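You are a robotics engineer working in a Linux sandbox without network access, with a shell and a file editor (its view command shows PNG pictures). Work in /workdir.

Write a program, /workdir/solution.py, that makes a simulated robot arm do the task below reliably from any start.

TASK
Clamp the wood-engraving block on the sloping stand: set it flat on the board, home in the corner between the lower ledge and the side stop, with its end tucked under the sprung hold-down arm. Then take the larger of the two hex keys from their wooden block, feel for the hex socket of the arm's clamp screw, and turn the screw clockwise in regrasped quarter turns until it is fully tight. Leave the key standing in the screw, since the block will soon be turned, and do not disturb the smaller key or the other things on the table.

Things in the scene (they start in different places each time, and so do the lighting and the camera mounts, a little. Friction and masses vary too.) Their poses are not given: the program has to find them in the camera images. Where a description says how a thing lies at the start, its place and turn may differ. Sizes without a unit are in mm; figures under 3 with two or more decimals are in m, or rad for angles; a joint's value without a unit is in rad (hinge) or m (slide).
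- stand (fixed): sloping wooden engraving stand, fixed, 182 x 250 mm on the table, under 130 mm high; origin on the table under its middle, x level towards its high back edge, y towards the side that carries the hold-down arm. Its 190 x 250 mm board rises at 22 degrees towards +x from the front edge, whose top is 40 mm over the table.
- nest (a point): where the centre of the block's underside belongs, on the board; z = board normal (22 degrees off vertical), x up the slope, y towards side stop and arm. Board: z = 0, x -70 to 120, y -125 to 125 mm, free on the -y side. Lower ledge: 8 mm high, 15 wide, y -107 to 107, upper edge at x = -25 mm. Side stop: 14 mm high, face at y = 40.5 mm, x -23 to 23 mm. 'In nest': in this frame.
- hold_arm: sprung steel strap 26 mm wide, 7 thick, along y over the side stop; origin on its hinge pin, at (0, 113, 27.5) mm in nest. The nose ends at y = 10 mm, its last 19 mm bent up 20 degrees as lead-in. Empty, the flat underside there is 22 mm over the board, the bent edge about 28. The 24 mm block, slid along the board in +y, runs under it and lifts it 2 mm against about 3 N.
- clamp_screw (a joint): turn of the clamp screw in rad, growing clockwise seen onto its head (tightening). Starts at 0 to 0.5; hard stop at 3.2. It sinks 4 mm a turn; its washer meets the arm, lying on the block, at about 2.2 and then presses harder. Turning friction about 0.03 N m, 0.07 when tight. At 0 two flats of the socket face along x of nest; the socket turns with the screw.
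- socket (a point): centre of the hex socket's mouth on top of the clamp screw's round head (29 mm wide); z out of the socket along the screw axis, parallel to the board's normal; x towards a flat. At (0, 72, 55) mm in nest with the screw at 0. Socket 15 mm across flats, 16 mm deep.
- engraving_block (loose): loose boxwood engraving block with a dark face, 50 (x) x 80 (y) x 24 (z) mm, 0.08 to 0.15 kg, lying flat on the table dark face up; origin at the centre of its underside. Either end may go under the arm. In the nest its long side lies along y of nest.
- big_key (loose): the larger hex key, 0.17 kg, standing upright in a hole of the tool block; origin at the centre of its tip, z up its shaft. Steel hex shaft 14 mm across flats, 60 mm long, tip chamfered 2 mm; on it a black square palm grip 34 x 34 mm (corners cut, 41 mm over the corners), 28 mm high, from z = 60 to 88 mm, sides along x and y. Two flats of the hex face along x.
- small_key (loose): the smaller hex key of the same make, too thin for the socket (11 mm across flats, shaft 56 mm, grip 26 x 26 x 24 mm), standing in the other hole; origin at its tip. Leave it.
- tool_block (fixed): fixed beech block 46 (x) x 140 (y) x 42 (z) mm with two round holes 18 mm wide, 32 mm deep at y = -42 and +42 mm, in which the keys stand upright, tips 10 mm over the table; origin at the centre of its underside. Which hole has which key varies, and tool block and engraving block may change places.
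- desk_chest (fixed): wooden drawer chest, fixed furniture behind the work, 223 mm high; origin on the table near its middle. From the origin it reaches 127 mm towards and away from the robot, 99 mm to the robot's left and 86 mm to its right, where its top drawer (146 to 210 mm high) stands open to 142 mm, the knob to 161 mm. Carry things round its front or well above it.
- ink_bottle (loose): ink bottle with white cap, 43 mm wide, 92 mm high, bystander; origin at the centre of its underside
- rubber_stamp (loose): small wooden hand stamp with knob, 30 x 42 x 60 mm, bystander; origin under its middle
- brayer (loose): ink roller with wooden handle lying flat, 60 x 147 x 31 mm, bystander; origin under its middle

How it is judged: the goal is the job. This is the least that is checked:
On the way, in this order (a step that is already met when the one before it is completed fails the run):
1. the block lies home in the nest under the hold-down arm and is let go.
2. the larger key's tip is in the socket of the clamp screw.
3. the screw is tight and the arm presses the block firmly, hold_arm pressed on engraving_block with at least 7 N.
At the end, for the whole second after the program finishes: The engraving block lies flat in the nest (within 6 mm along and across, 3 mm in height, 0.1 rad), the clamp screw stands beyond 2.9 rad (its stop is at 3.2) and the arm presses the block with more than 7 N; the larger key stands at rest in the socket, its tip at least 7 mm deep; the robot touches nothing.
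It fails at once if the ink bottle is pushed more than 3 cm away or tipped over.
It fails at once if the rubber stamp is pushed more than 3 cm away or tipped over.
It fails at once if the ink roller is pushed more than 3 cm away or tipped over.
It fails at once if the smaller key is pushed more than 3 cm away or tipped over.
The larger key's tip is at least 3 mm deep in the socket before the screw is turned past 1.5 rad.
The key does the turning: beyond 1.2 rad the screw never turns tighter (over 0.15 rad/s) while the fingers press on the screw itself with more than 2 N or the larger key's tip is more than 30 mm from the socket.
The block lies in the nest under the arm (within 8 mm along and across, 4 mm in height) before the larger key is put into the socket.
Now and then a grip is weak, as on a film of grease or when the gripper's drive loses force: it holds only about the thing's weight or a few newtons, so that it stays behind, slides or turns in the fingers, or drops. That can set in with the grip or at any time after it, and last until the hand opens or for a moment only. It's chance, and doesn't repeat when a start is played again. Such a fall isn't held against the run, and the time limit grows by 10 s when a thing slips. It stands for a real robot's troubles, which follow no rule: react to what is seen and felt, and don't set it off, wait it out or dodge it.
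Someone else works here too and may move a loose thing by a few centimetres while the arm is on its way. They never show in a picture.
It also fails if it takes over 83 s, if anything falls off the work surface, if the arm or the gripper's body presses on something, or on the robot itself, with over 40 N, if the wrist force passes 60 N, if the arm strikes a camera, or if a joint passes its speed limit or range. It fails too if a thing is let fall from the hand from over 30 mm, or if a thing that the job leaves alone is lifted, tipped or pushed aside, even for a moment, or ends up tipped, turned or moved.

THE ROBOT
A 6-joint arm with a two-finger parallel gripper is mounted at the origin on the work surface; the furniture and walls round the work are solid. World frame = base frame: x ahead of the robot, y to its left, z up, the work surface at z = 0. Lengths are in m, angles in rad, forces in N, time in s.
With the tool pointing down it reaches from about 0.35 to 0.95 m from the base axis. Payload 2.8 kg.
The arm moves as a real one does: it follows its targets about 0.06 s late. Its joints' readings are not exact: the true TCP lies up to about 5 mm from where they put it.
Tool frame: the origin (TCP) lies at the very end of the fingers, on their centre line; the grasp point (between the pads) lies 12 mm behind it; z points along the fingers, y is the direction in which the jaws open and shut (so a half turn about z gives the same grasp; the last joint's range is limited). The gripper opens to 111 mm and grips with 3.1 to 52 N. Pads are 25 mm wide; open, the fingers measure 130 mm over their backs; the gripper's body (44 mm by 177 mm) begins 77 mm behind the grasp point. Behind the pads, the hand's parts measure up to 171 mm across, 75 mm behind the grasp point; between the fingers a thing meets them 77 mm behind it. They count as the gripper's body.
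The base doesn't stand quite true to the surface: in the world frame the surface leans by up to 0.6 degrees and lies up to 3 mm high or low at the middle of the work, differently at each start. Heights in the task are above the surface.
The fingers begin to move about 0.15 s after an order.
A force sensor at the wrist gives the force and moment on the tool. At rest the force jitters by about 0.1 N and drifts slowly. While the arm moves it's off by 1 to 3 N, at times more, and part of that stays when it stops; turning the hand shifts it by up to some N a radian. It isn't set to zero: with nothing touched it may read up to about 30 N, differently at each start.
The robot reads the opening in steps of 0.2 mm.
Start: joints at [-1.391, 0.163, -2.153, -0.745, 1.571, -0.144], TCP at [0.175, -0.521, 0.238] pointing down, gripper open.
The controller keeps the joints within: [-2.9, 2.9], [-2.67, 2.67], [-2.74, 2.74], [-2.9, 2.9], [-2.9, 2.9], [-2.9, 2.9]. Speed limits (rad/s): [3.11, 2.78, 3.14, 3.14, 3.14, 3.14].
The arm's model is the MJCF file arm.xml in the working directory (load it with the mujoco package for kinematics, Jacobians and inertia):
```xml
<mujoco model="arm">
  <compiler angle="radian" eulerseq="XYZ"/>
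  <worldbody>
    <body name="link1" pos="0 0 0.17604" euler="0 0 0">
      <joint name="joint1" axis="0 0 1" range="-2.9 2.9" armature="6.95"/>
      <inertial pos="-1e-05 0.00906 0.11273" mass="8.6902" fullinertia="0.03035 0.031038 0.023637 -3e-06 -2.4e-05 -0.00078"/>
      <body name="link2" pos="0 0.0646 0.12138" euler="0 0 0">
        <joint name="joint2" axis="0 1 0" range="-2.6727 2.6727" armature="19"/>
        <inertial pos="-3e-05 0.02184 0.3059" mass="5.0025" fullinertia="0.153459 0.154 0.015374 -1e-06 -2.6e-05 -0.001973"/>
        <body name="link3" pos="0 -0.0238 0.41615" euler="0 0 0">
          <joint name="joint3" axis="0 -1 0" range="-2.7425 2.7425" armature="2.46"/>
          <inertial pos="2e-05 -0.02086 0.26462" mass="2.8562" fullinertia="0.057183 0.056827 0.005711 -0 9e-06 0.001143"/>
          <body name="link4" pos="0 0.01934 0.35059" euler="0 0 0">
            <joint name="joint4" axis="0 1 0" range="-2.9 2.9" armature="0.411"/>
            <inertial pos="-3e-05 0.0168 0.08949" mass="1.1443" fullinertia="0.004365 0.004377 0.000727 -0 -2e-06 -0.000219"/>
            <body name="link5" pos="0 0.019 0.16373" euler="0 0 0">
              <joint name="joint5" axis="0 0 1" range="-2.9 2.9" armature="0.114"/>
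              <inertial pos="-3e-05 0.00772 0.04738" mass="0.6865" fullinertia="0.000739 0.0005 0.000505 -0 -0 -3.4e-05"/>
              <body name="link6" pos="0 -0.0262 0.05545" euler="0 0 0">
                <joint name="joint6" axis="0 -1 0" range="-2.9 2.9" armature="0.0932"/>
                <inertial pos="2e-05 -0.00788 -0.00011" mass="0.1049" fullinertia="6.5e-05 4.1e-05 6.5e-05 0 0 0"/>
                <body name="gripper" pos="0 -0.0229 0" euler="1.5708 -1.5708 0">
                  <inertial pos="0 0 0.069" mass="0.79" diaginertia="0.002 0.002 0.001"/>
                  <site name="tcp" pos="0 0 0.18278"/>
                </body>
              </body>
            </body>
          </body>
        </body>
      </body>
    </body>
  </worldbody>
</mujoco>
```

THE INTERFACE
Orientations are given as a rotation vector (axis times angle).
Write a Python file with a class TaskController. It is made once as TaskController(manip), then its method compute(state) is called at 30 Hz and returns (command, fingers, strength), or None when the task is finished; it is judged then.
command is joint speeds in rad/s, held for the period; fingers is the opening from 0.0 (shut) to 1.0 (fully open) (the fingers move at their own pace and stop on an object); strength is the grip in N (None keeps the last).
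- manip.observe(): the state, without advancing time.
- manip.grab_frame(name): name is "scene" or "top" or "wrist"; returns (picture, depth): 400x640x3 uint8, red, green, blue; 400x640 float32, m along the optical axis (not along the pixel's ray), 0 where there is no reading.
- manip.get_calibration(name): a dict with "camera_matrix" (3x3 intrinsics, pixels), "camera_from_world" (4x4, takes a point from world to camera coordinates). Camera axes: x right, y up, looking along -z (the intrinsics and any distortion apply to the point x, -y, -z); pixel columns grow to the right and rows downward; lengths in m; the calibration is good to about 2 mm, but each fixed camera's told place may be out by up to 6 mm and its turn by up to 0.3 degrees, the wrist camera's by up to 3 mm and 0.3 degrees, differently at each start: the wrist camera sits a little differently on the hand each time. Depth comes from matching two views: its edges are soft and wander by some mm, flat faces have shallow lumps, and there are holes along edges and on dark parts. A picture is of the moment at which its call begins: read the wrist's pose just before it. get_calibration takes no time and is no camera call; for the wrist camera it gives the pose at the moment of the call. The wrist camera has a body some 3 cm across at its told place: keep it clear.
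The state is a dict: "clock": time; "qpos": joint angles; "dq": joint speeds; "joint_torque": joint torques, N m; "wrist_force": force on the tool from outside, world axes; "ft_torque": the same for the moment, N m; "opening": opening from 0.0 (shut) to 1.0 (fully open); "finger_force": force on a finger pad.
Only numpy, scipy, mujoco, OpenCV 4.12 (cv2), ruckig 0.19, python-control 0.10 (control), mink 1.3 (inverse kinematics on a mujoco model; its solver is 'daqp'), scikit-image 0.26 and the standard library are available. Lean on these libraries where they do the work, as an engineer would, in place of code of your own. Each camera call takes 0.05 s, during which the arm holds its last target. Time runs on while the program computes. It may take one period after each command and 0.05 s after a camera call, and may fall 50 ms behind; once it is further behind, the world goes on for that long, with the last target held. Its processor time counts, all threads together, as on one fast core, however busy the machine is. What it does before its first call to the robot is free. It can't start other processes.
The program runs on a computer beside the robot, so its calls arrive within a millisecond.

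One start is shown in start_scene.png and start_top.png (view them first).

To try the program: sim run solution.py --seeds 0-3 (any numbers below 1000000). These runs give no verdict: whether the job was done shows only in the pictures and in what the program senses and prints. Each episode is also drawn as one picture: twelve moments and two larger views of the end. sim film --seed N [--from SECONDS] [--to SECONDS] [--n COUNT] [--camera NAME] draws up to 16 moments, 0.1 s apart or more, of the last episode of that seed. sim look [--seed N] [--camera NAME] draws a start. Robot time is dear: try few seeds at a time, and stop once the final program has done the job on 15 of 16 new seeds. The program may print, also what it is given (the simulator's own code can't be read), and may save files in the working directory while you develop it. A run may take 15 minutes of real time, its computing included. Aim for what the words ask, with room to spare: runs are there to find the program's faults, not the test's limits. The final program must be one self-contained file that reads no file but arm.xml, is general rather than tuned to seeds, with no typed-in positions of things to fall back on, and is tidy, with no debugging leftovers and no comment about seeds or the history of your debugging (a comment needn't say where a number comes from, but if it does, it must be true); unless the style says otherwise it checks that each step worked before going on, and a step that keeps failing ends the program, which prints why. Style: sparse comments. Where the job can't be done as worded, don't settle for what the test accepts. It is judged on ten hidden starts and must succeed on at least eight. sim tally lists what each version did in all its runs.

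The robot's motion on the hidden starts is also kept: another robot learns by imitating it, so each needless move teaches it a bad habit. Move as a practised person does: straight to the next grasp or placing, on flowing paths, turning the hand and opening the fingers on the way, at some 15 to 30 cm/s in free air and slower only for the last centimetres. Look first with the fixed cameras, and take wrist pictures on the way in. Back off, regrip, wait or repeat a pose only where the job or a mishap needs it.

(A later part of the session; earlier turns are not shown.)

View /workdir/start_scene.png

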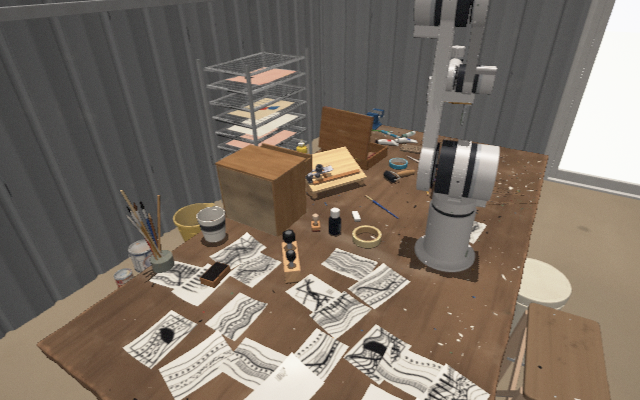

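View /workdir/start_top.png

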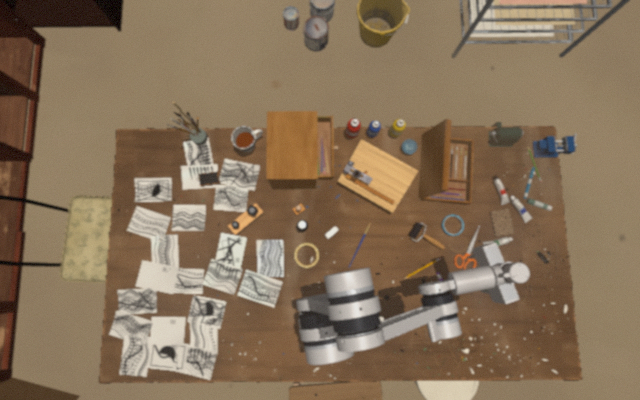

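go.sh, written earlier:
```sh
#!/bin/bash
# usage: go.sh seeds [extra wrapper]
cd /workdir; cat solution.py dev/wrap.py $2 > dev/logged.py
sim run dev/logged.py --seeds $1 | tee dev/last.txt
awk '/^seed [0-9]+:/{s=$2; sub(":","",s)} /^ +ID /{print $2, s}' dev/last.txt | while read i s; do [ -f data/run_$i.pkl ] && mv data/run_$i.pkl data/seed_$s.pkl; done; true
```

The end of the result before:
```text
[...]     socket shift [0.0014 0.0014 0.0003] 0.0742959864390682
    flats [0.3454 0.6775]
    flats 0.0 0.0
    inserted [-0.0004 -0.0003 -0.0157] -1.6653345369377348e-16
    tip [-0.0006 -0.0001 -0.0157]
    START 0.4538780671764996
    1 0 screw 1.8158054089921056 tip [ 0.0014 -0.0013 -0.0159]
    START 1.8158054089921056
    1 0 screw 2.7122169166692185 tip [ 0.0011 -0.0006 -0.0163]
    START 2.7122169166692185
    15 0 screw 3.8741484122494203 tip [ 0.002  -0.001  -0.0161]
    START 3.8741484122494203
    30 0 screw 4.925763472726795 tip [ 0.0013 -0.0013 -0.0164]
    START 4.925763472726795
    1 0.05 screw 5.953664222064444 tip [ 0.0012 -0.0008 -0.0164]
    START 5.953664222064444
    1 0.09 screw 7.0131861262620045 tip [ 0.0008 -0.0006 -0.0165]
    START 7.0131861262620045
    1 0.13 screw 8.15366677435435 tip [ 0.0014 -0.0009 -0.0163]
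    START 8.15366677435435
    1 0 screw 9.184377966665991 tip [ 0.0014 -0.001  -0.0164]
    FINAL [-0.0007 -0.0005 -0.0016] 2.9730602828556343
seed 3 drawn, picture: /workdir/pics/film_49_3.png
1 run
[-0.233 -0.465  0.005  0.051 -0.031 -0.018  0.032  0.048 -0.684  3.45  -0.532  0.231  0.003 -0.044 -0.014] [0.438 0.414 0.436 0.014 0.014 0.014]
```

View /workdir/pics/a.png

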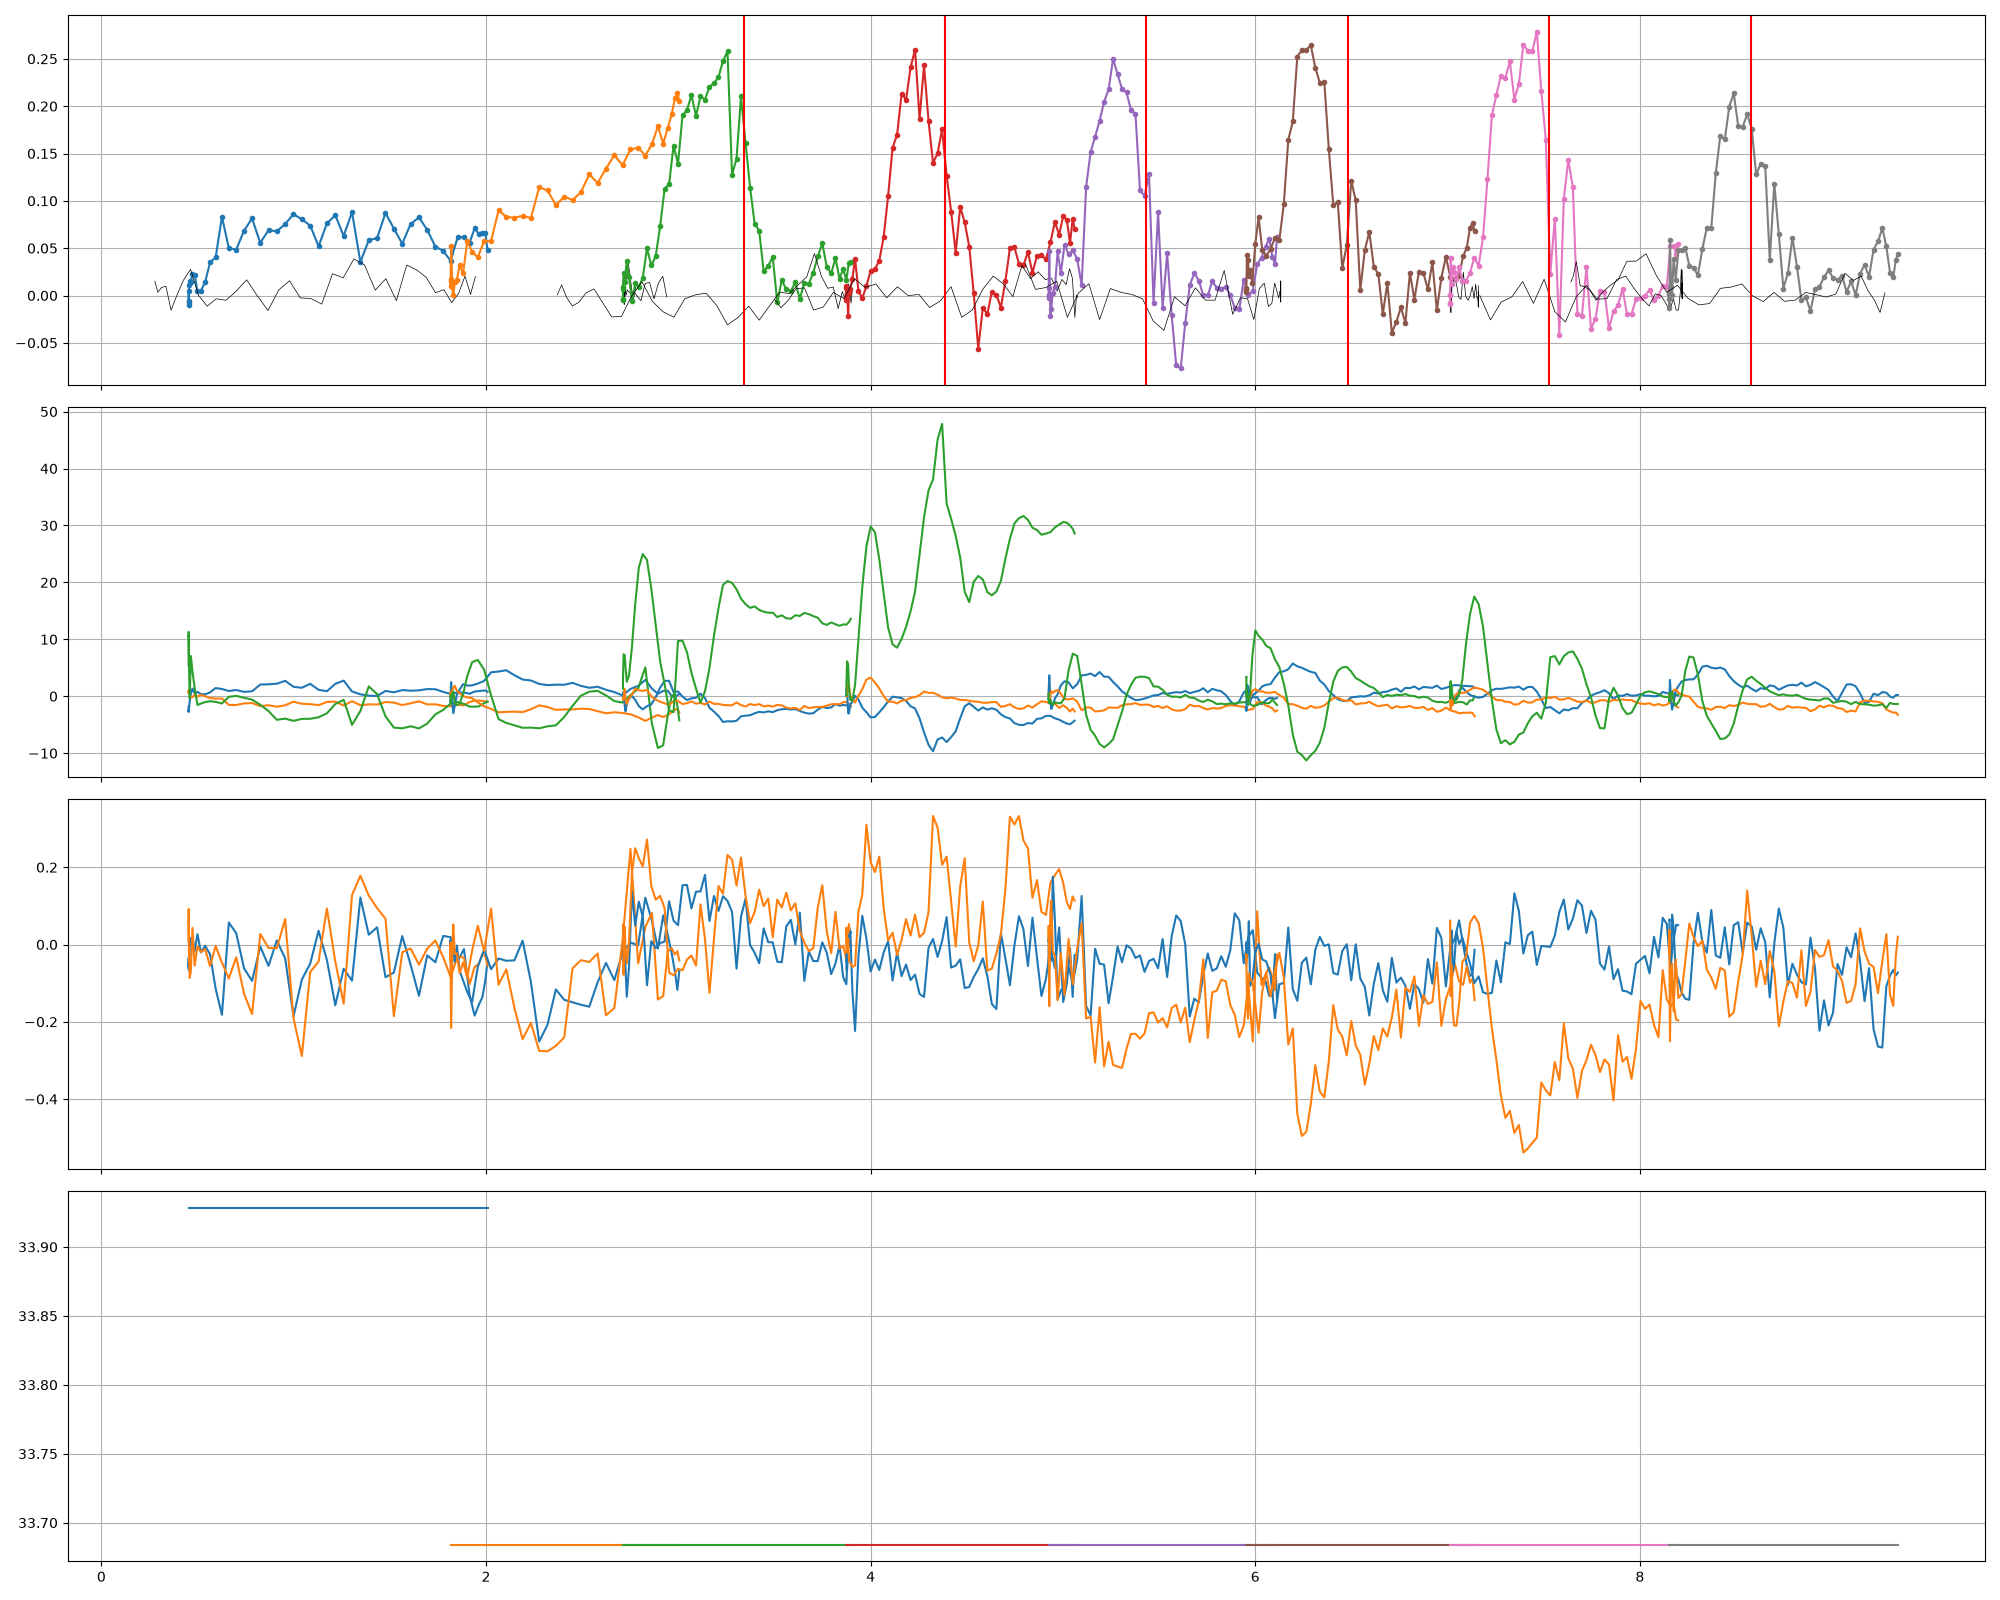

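```bash
cd /workdir; cat dev/exp1.py > dev/exp2.py; cat >> dev/exp2.py <<'E'
    PLAN=[(1,0,.6,QUARTER),(1,0,.6,1.2),(1,0,.6,1.2)]
    def take_block(self):
        yield
        return 0.
    def seat_block(self, lean):
        m=self.motion
        self.travel(pose(self.nest.moved(0,-.01,.09,QUARTER)),.17)
        yield from self.follow()
        self.nest,self.screw=see_nest(self.look(),self.nest); print('screw0',self.screw)
        m.then(raised(m.goal,.03))
E
dev/go.sh 4-4 dev/exp2.py | grep -v "key fit"; python dev/t8.py 4
```

View /workdir/pics/a.png

```text
seed 4: ran (17.1 s, 0.18 s of it while the program computed)
  peaks (forces smoothed over 0.04 s; joint_speed as a share of its limit): {'wrist_N': 47.62, 'joint_speed': 0.46}
  printed:
    ID 94073
    screw0 0.2977072660130745
    key error 0.22621942
    key yaw to tool block 0.47375653420357033 [0.0083 0.0008 0.0053 0.0102 0.0036 0.4738 0.    ]
    turn 1.796687836380121 -0.007422577914171564 [-96.  -4.   5.  13.  21.  29.  28.  19.  11.   4.  -2.  -7.  -6.  -6.
       0.   9.  17.  18.   9.   1.  -4.]
    socket shift [0.001  0.0013 0.0001] -0.01436267612977793
    flats [0.4251 0.6109]
    flats 0.0 0.0
    inserted [-0.0003 -0.0003 -0.016 ] 2.220446049250313e-16
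    tip [-0.001  -0.0004 -0.016 ]
    START 0.32217815831514307
    1 0 screw 1.6757327410802147 tip [ 0.0009 -0.0004 -0.0162]
    Stopped: the hand met something
seed 4 drawn, picture: /workdir/pics/film_50_4.png
1 run
[ 0.393  1.202 -0.382  0.251 -0.301 -0.118  0.353  0.302 -0.746 -8.275 -0.015 -3.274  0.032  0.238 -0.145] [0.452 0.512 0.548 0.021 0.016 0.037]
```

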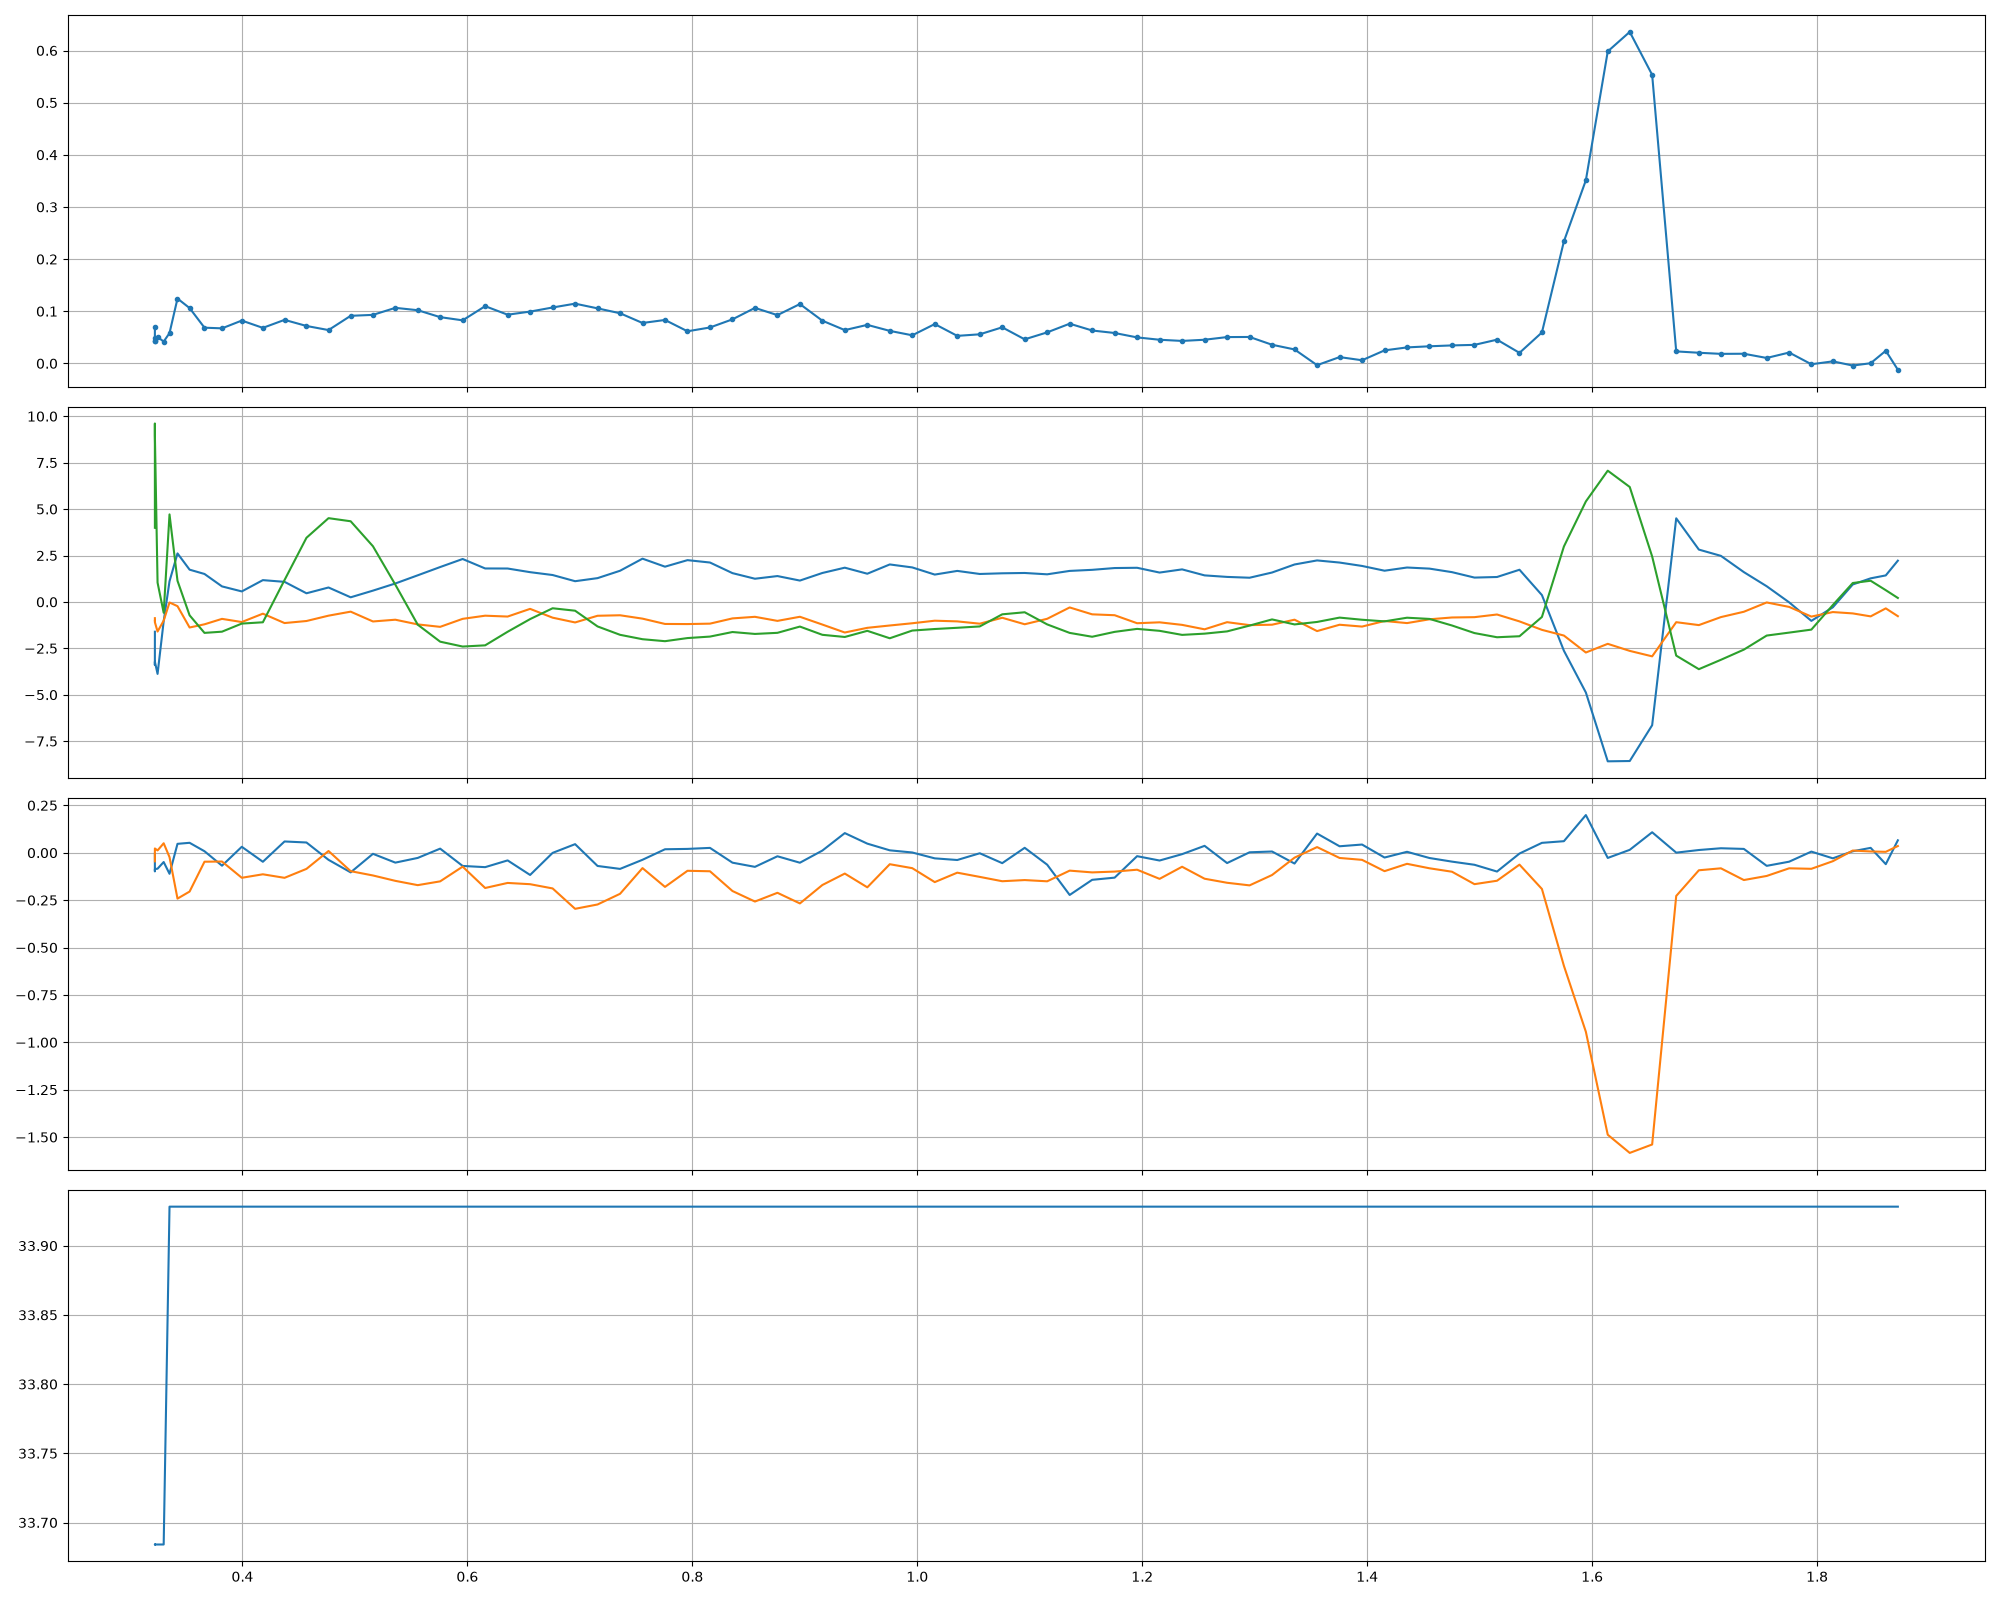

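```bash
cd /workdir; cp data/seed_4.pkl data/tight_4.pkl; cp data/seed_1.pkl data/tight_1.pkl; cp data/seed_3.pkl data/exp_3.pkl; dev/go.sh 3-3 dev/exp2.py | grep -v "key fit"; python dev/t8.py 3
```

View /workdir/pics/a.png

```text
seed 3: ran (28.58 s, 0.17 s of it while the program computed)
  peaks (forces smoothed over 0.04 s; joint_speed as a share of its limit): {'wrist_N': 12.28, 'joint_speed': 0.48}; upsets: ['engraving_block was moved 25 mm at 5.4 s']
  printed:
    ID 37738
    screw0 0.4288823032014848
    key error 0.23326242
    key yaw to tool block -0.26718050880499966 [ 0.0032  0.0096 -0.0006  0.0147 -0.0114 -0.2672  0.    ]
    turn 0.6183152479951128 0.01951610500362272 [ 9.  6.  4.  5.  9. 17. 27. 37. 46. 53. 57. 51. 53. 52. 45. 38. 30. 24.
     20. 18. 17.]
    socket shift [0.0005 0.0012 0.0004] 0.09066153005726885
    flats [0.3855 0.7278]
    flats 0.0 0.0
    inserted [-0.     -0.0002 -0.017 ] -1.1102230246251565e-16
    tip [-0.0004 -0.0003 -0.0159]
    START 0.42699766389605687
    1 0 screw 1.8181392827195348 tip [ 0.0017 -0.0011 -0.016 ]
    START 1.8181392827195348
    1 0 screw 2.8031935851838004 tip [ 0.0015 -0.0004 -0.0168]
    START 2.8031935851838004
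    1 0 screw 4.198972242117643 tip [ 0.0011 -0.     -0.017 ]
    Stopped: it slipped out of the fingers
seed 3 drawn, picture: /workdir/pics/film_51_3.png
1 run
[-0.249 -0.414 -0.029  0.031 -0.038 -0.031  0.041  0.028 -0.682  3.442 -0.455  0.169  0.004 -0.042 -0.022] [0.4   0.418 0.466 0.015 0.014 0.011]
```

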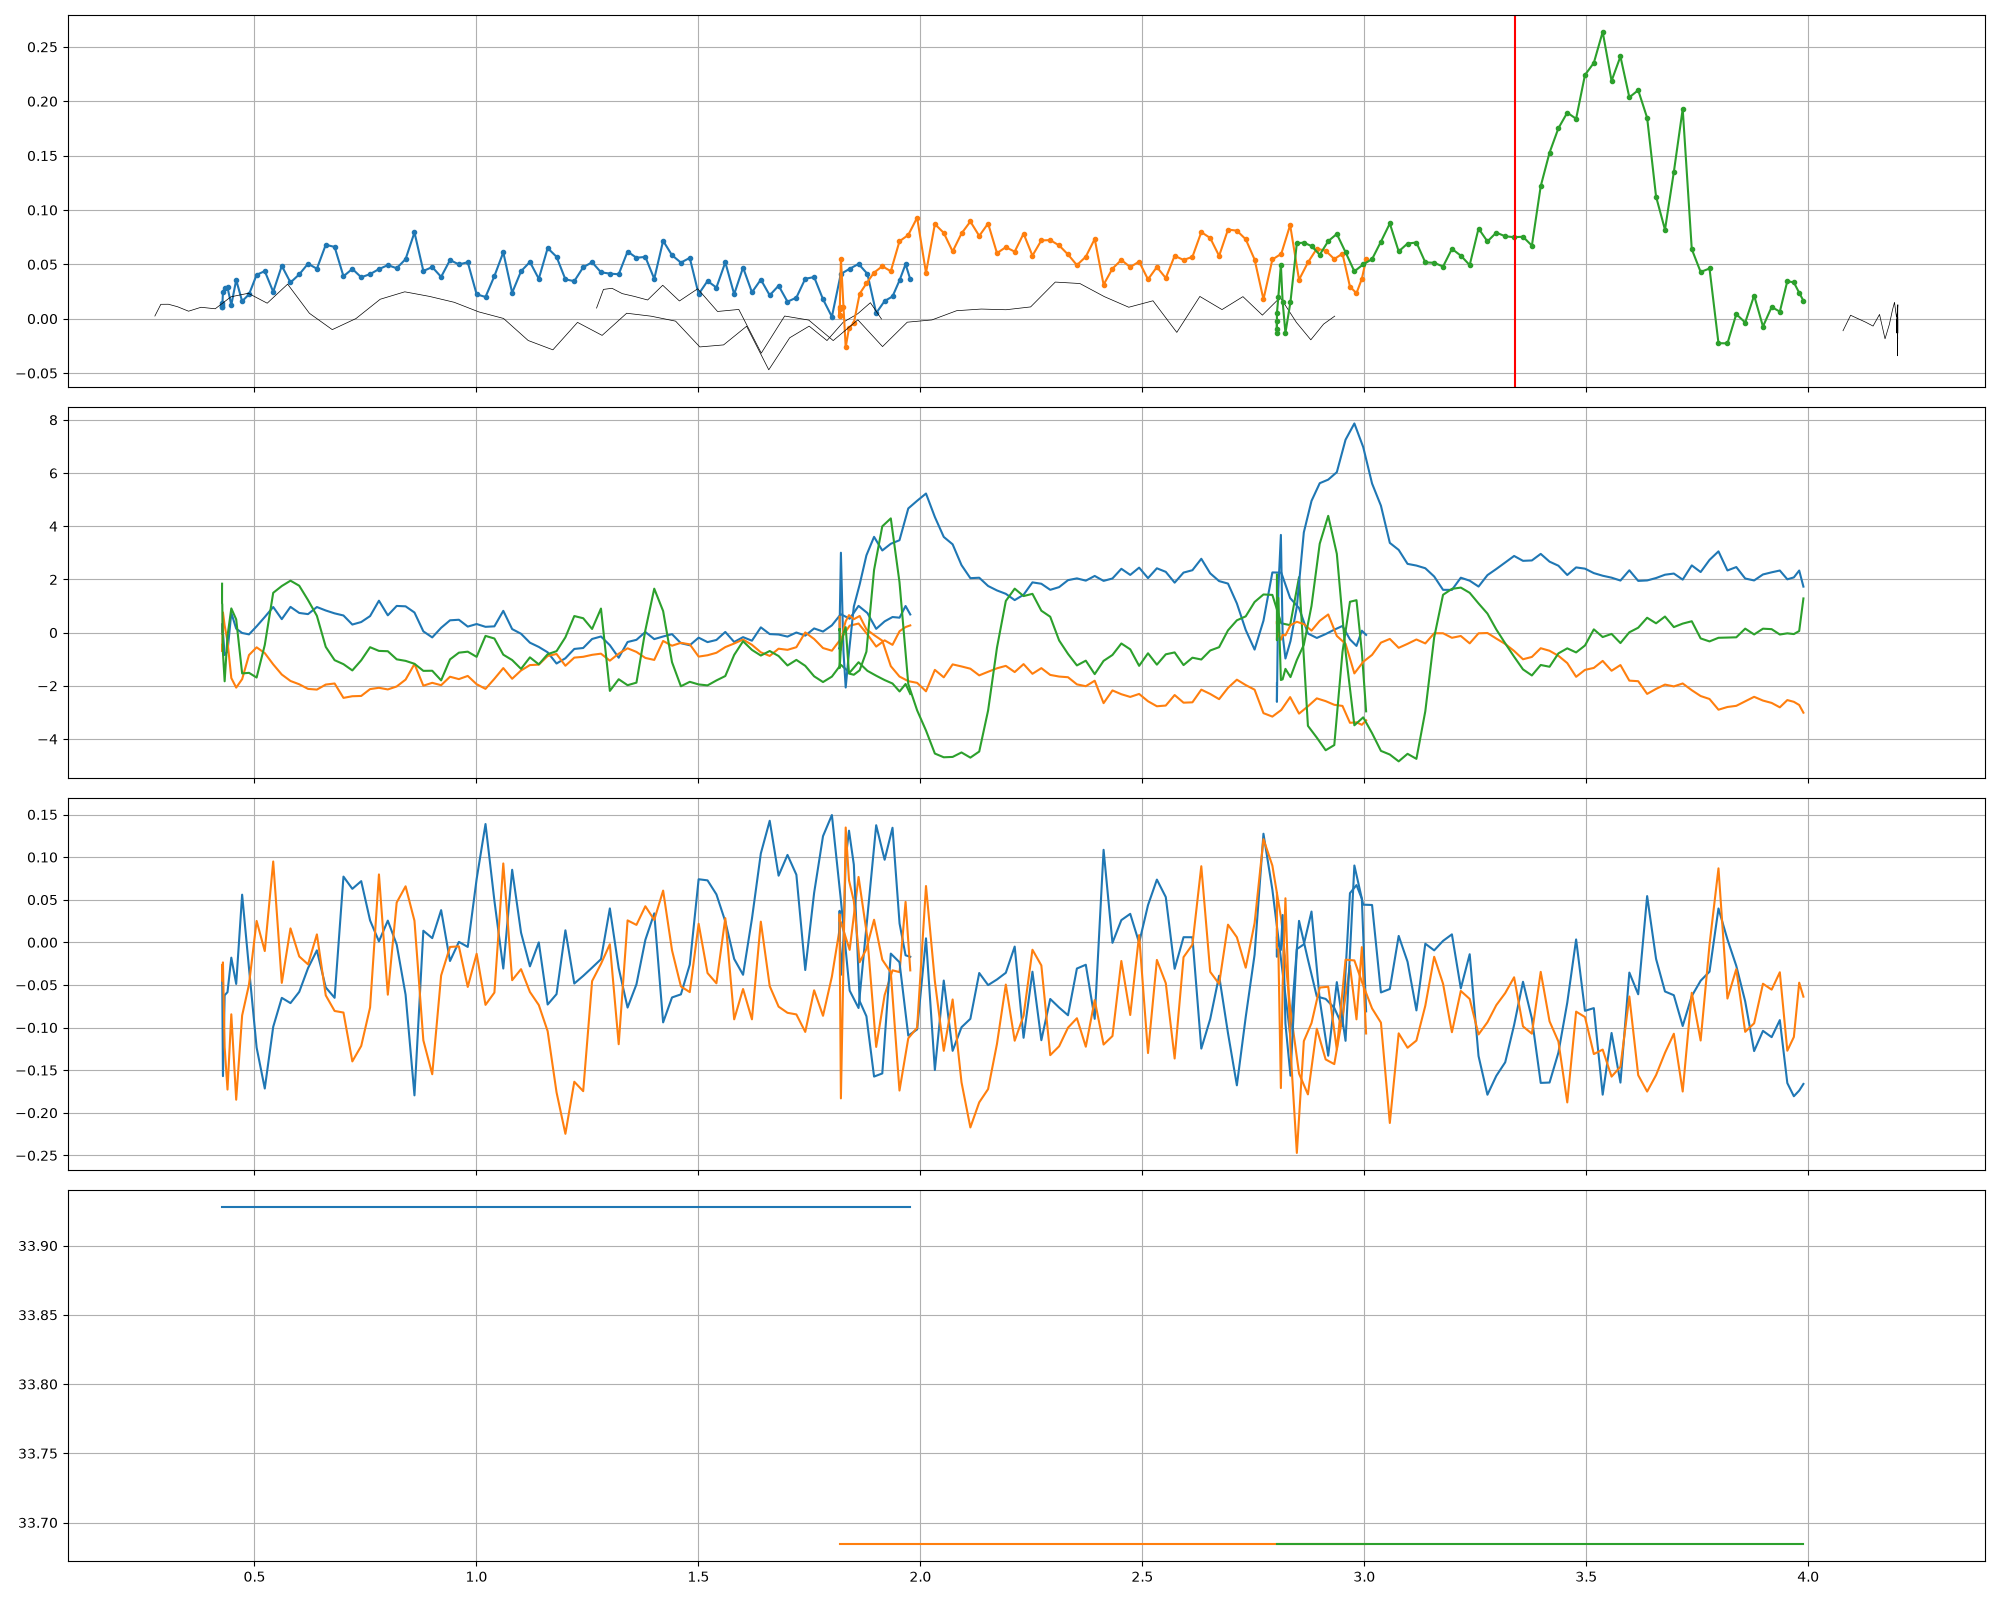

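```bash
cd /workdir; python - <<'E'
import pickle,numpy as np
L=pickle.load(open('data/seed_3.pkl','rb'))['log']
for l in L[-45::3]: print(round(l['clock'],2),l['where'],round(l['opening']*111,1),round(l['finger_force'],1),(l['wrist_force']-l['zero'][:3]).round(1),np.round(l['hand'][0],4))
E
cat > dev/exp3.py <<'E'

_Logged = TaskController
class TaskController(_Logged):
    PLAN=[(0,0,0,1.3,QUARTER),(0,0,0,1.3,.9),(.2,12,0,.6,1.3),(.25,16,0,.6,1.3),(.2,0,0,.6,1.3),(.2,12,-QUARTER,.6,1.3),(.15,8,0,.6,1.3)]
    def tighten(self, mouth):
        m=self.motion; home=m.goal[5]; lean=m.goal[6]
        pivot=np.array([0,0,.008]); centre=mouth.out([-.0004,-.0004,-.008])
        m.steer_by(m.point+(DOWN@rot(y=-lean))@pivot)
        for tilt,side,az,speed,angle in self.PLAN:
            start=m.goal[5]
            d=np.array([np.cos(az),np.sin(az),0])
            self.twist(angle,speed)
            axis=mouth.R@(d*np.sin(tilt)+[0,0,np.cos(tilt)])
            m.amend(np.r_[centre+mouth.R@(d*side*.00015+[0,0,.005*tilt]),tilt_to(axis),m.goal[5:]])
            t=0
            while m.remaining>0.1:
                t+=DT
                f=self.force@mouth.R+d*side*min(1,t/.6)
                m.drift[:3]=mouth.R@np.r_[0.0006*(f[:2]-np.clip(f[:2],-1,1)),np.clip(0.0002*(f[2]-3),-.005,.005)]
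                yield from self.tick()
            m.drift[:]=0
            view=self.look(); guess=self.held_guess(view,lean).moved(z=-.008); key=fit_key(view,guess,0.0155)
            print('  held tilt',(key.R[:,2]@mouth.R)[:2],mouth.into(key.p))
            m.amend(np.r_[centre,tilt_to(mouth.R[:,2]),m.goal[5:]])
            yield from self.follow(0.2,100)
            yield from self.release(REGRASP_GAP)
            view=self.look(); guess=self.held_guess(view,lean).moved(z=-.008); key=fit_key(view,guess,0.022)
            print('START',self.screw)
            self.screw+=start-m.goal[5]-wrap(key.yaw-guess.yaw)
            print(tilt,side,"screw",self.screw,"tip",mouth.into(key.p))
            k=round(wrap(home-key.yaw)/QUARTER)
            m.then(pose(key.moved(z=.008,turn=k*QUARTER),lean),0.3)
            yield from self.follow(0.1)
            self.tare()
            yield from self.grip(KEY_WIDTH,50.)
        m.amend(np.r_[centre,tilt_to(mouth.R[:,2]),m.goal[5:]])
        yield from self.follow(0,50)
        m.then(m.goal+np.r_[mouth.R[:,2]*0.06,0,0,0,0],0.05)
        yield from self.follow(0,50)
        f=see_socket(self.look(),mouth,.006); print('FINAL',mouth.into(f.p),(mouth.yaw-f.yaw-.5)%SIXTH+.5+2*SIXTH)
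E
dev/go.sh 3-3 dev/exp3.py | grep -v "key fit"; python dev/t8.py 3
```

View /workdir/pics/a.png

```text
25.82 run/tighten/follow/tick 55.9 0.0 [1.2 0.5 0.1] [ 0.4696 -0.1437  0.1574]
25.92 run/tighten/follow/tick 55.9 0.0 [0.6 0.3 0.4] [ 0.4686 -0.1437  0.1576]
26.02 run/tighten/follow/tick 55.9 0.0 [ 0.4  0.8 -0.3] [ 0.4674 -0.1436  0.1574]
26.12 run/tighten/grip 55.9 0.0 [-0.1  0.5  0.3] [ 0.4665 -0.1436  0.157 ]
26.22 run/tighten/grip 55.9 0.0 [0.2 0.3 0.2] [ 0.466  -0.1437  0.1566]
26.32 run/tighten/grip 53.2 0.0 [0.4 0.1 0.3] [ 0.4655 -0.1436  0.1559]
26.42 run/tighten/grip 42.7 0.0 [0.2 0.2 0.2] [ 0.4655 -0.1436  0.1556]
26.52 run/tighten/grip 33.7 49.9 [-0.3  0.6  0.7] [ 0.4655 -0.1436  0.1556]
26.62 run/tighten/follow/tick 33.7 49.9 [-0.1  0.6  0.8] [ 0.4655 -0.1436  0.1556]
26.72 run/tighten/follow/tick 33.9 16.3 [ 0.  -2.4 -0.8] [ 0.4655 -0.1437  0.1561]
26.82 run/tighten/follow/tick 33.9 9.1 [ 0.1 -1.9 -0.7] [ 0.4644 -0.1432  0.1586]
26.92 run/tighten/follow/tick 33.9 9.0 [ 0.1 -0.9 -0.6] [ 0.4627 -0.143   0.1635]
27.02 run/tighten/follow/tick 33.9 9.0 [ 0.1 -0.5 -0.5] [ 0.4609 -0.1426  0.1677]
27.12 run/tighten/follow/tick 33.9 9.0 [ 0.4 -0.2 -0.4] [ 0.4592 -0.142   0.1721]
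27.22 run/tighten/follow/tick 33.2 9.0 [ 0.2  0.  -0.6] [ 0.4573 -0.1415  0.1764]
seed 3: ran (60.67 s, 0.23 s of it while the program computed)
  peaks (forces smoothed over 0.04 s; joint_speed as a share of its limit): {'wrist_N': 23.87, 'joint_speed': 0.63}; upsets: ['engraving_block was moved 25 mm at 3.5 s']
  printed:
    ID 37738
    chest [0.6374 0.094  0.    ] [0.6374 0.094  0.    ]
    chest [0.6374 0.094  0.    ] nest [ 0.4854 -0.2238  0.065 ] -0.28738438188815957
    block in nest [ 0.0006 -0.0003  0.024 ] -0.011034428330264134 0.29920816052992794 screw 0.4696655477193826
    key error 0.23573662
    key yaw to tool block -0.1663196076558746 [ 0.0032  0.0092 -0.0007  0.014  -0.0109 -0.1663  0.    ]
    turn 0.5775320034772151 0.019802366042894516 [ 9.  6.  4.  4.  9. 16. 26. 36. 45. 52. 57. 51. 53. 51. 45. 37. 30. 24.
     20. 17. 16.]
    socket shift [0.0014 0.0013 0.0004] -0.043609383784608546
    flats [0.4109 0.6876]
    flats 0.0 0.0
    inserted [-0.0004 -0.0009 -0.0159] 5.551115123125783e-17
    tip [-0.0001 -0.0008 -0.0159]
      held tilt [0.0002 0.012 ] [ 0.0005 -0.0009 -0.0162]
    START 0.4806545867349087
    0 0 screw 1.8718405280565977 tip [ 0.0016 -0.001  -0.016 ]
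      held tilt [-0.0109  0.0052] [ 0.0001 -0.0006 -0.0167]
    START 1.8718405280565977
    0 0 screw 2.4956419789793856 tip [ 0.0013 -0.0008 -0.0164]
      held tilt [0.223  0.0091] [-0.0012 -0.0012 -0.0148]
    START 2.4956419789793856
    0.2 12 screw 3.802569365456554 tip [ 0.0009 -0.0007 -0.0155]
      held tilt [ 0.286  -0.0053] [-0.0015 -0.0006 -0.0126]
    START 3.802569365456554
    0.25 16 screw 5.300658617337075 tip [ 0.0019 -0.0002 -0.0165]
      held tilt [0.2077 0.0078] [-0.0013 -0.0007 -0.0142]
    START 5.300658617337075
    0.2 0 screw 6.364554014848235 tip [ 0.0016 -0.0009 -0.0165]
      held tilt [-0.0113 -0.1951] [ 0.0004  0.0005 -0.0141]
    START 6.364554014848235
    0.2 12 screw 7.405440202925439 tip [ 0.0011 -0.001  -0.0166]
      held tilt [0.1726 0.0067] [-0.0008 -0.0011 -0.0157]
    START 7.405440202925439
    0.15 8 screw 8.443854277163984 tip [ 0.0015 -0.0014 -0.0165]
    FINAL [ 0.     -0.0001 -0.0018] 3.2507953296186263
seed 3 drawn, picture: /workdir/pics/film_52_3.png
1 run
[-0.247 -0.469 -0.052  0.061 -0.044 -0.021  0.045  0.058 -0.685  3.46  -0.538  0.142  0.004 -0.044 -0.017] [0.44  0.428 0.431 0.014 0.015 0.014]
```

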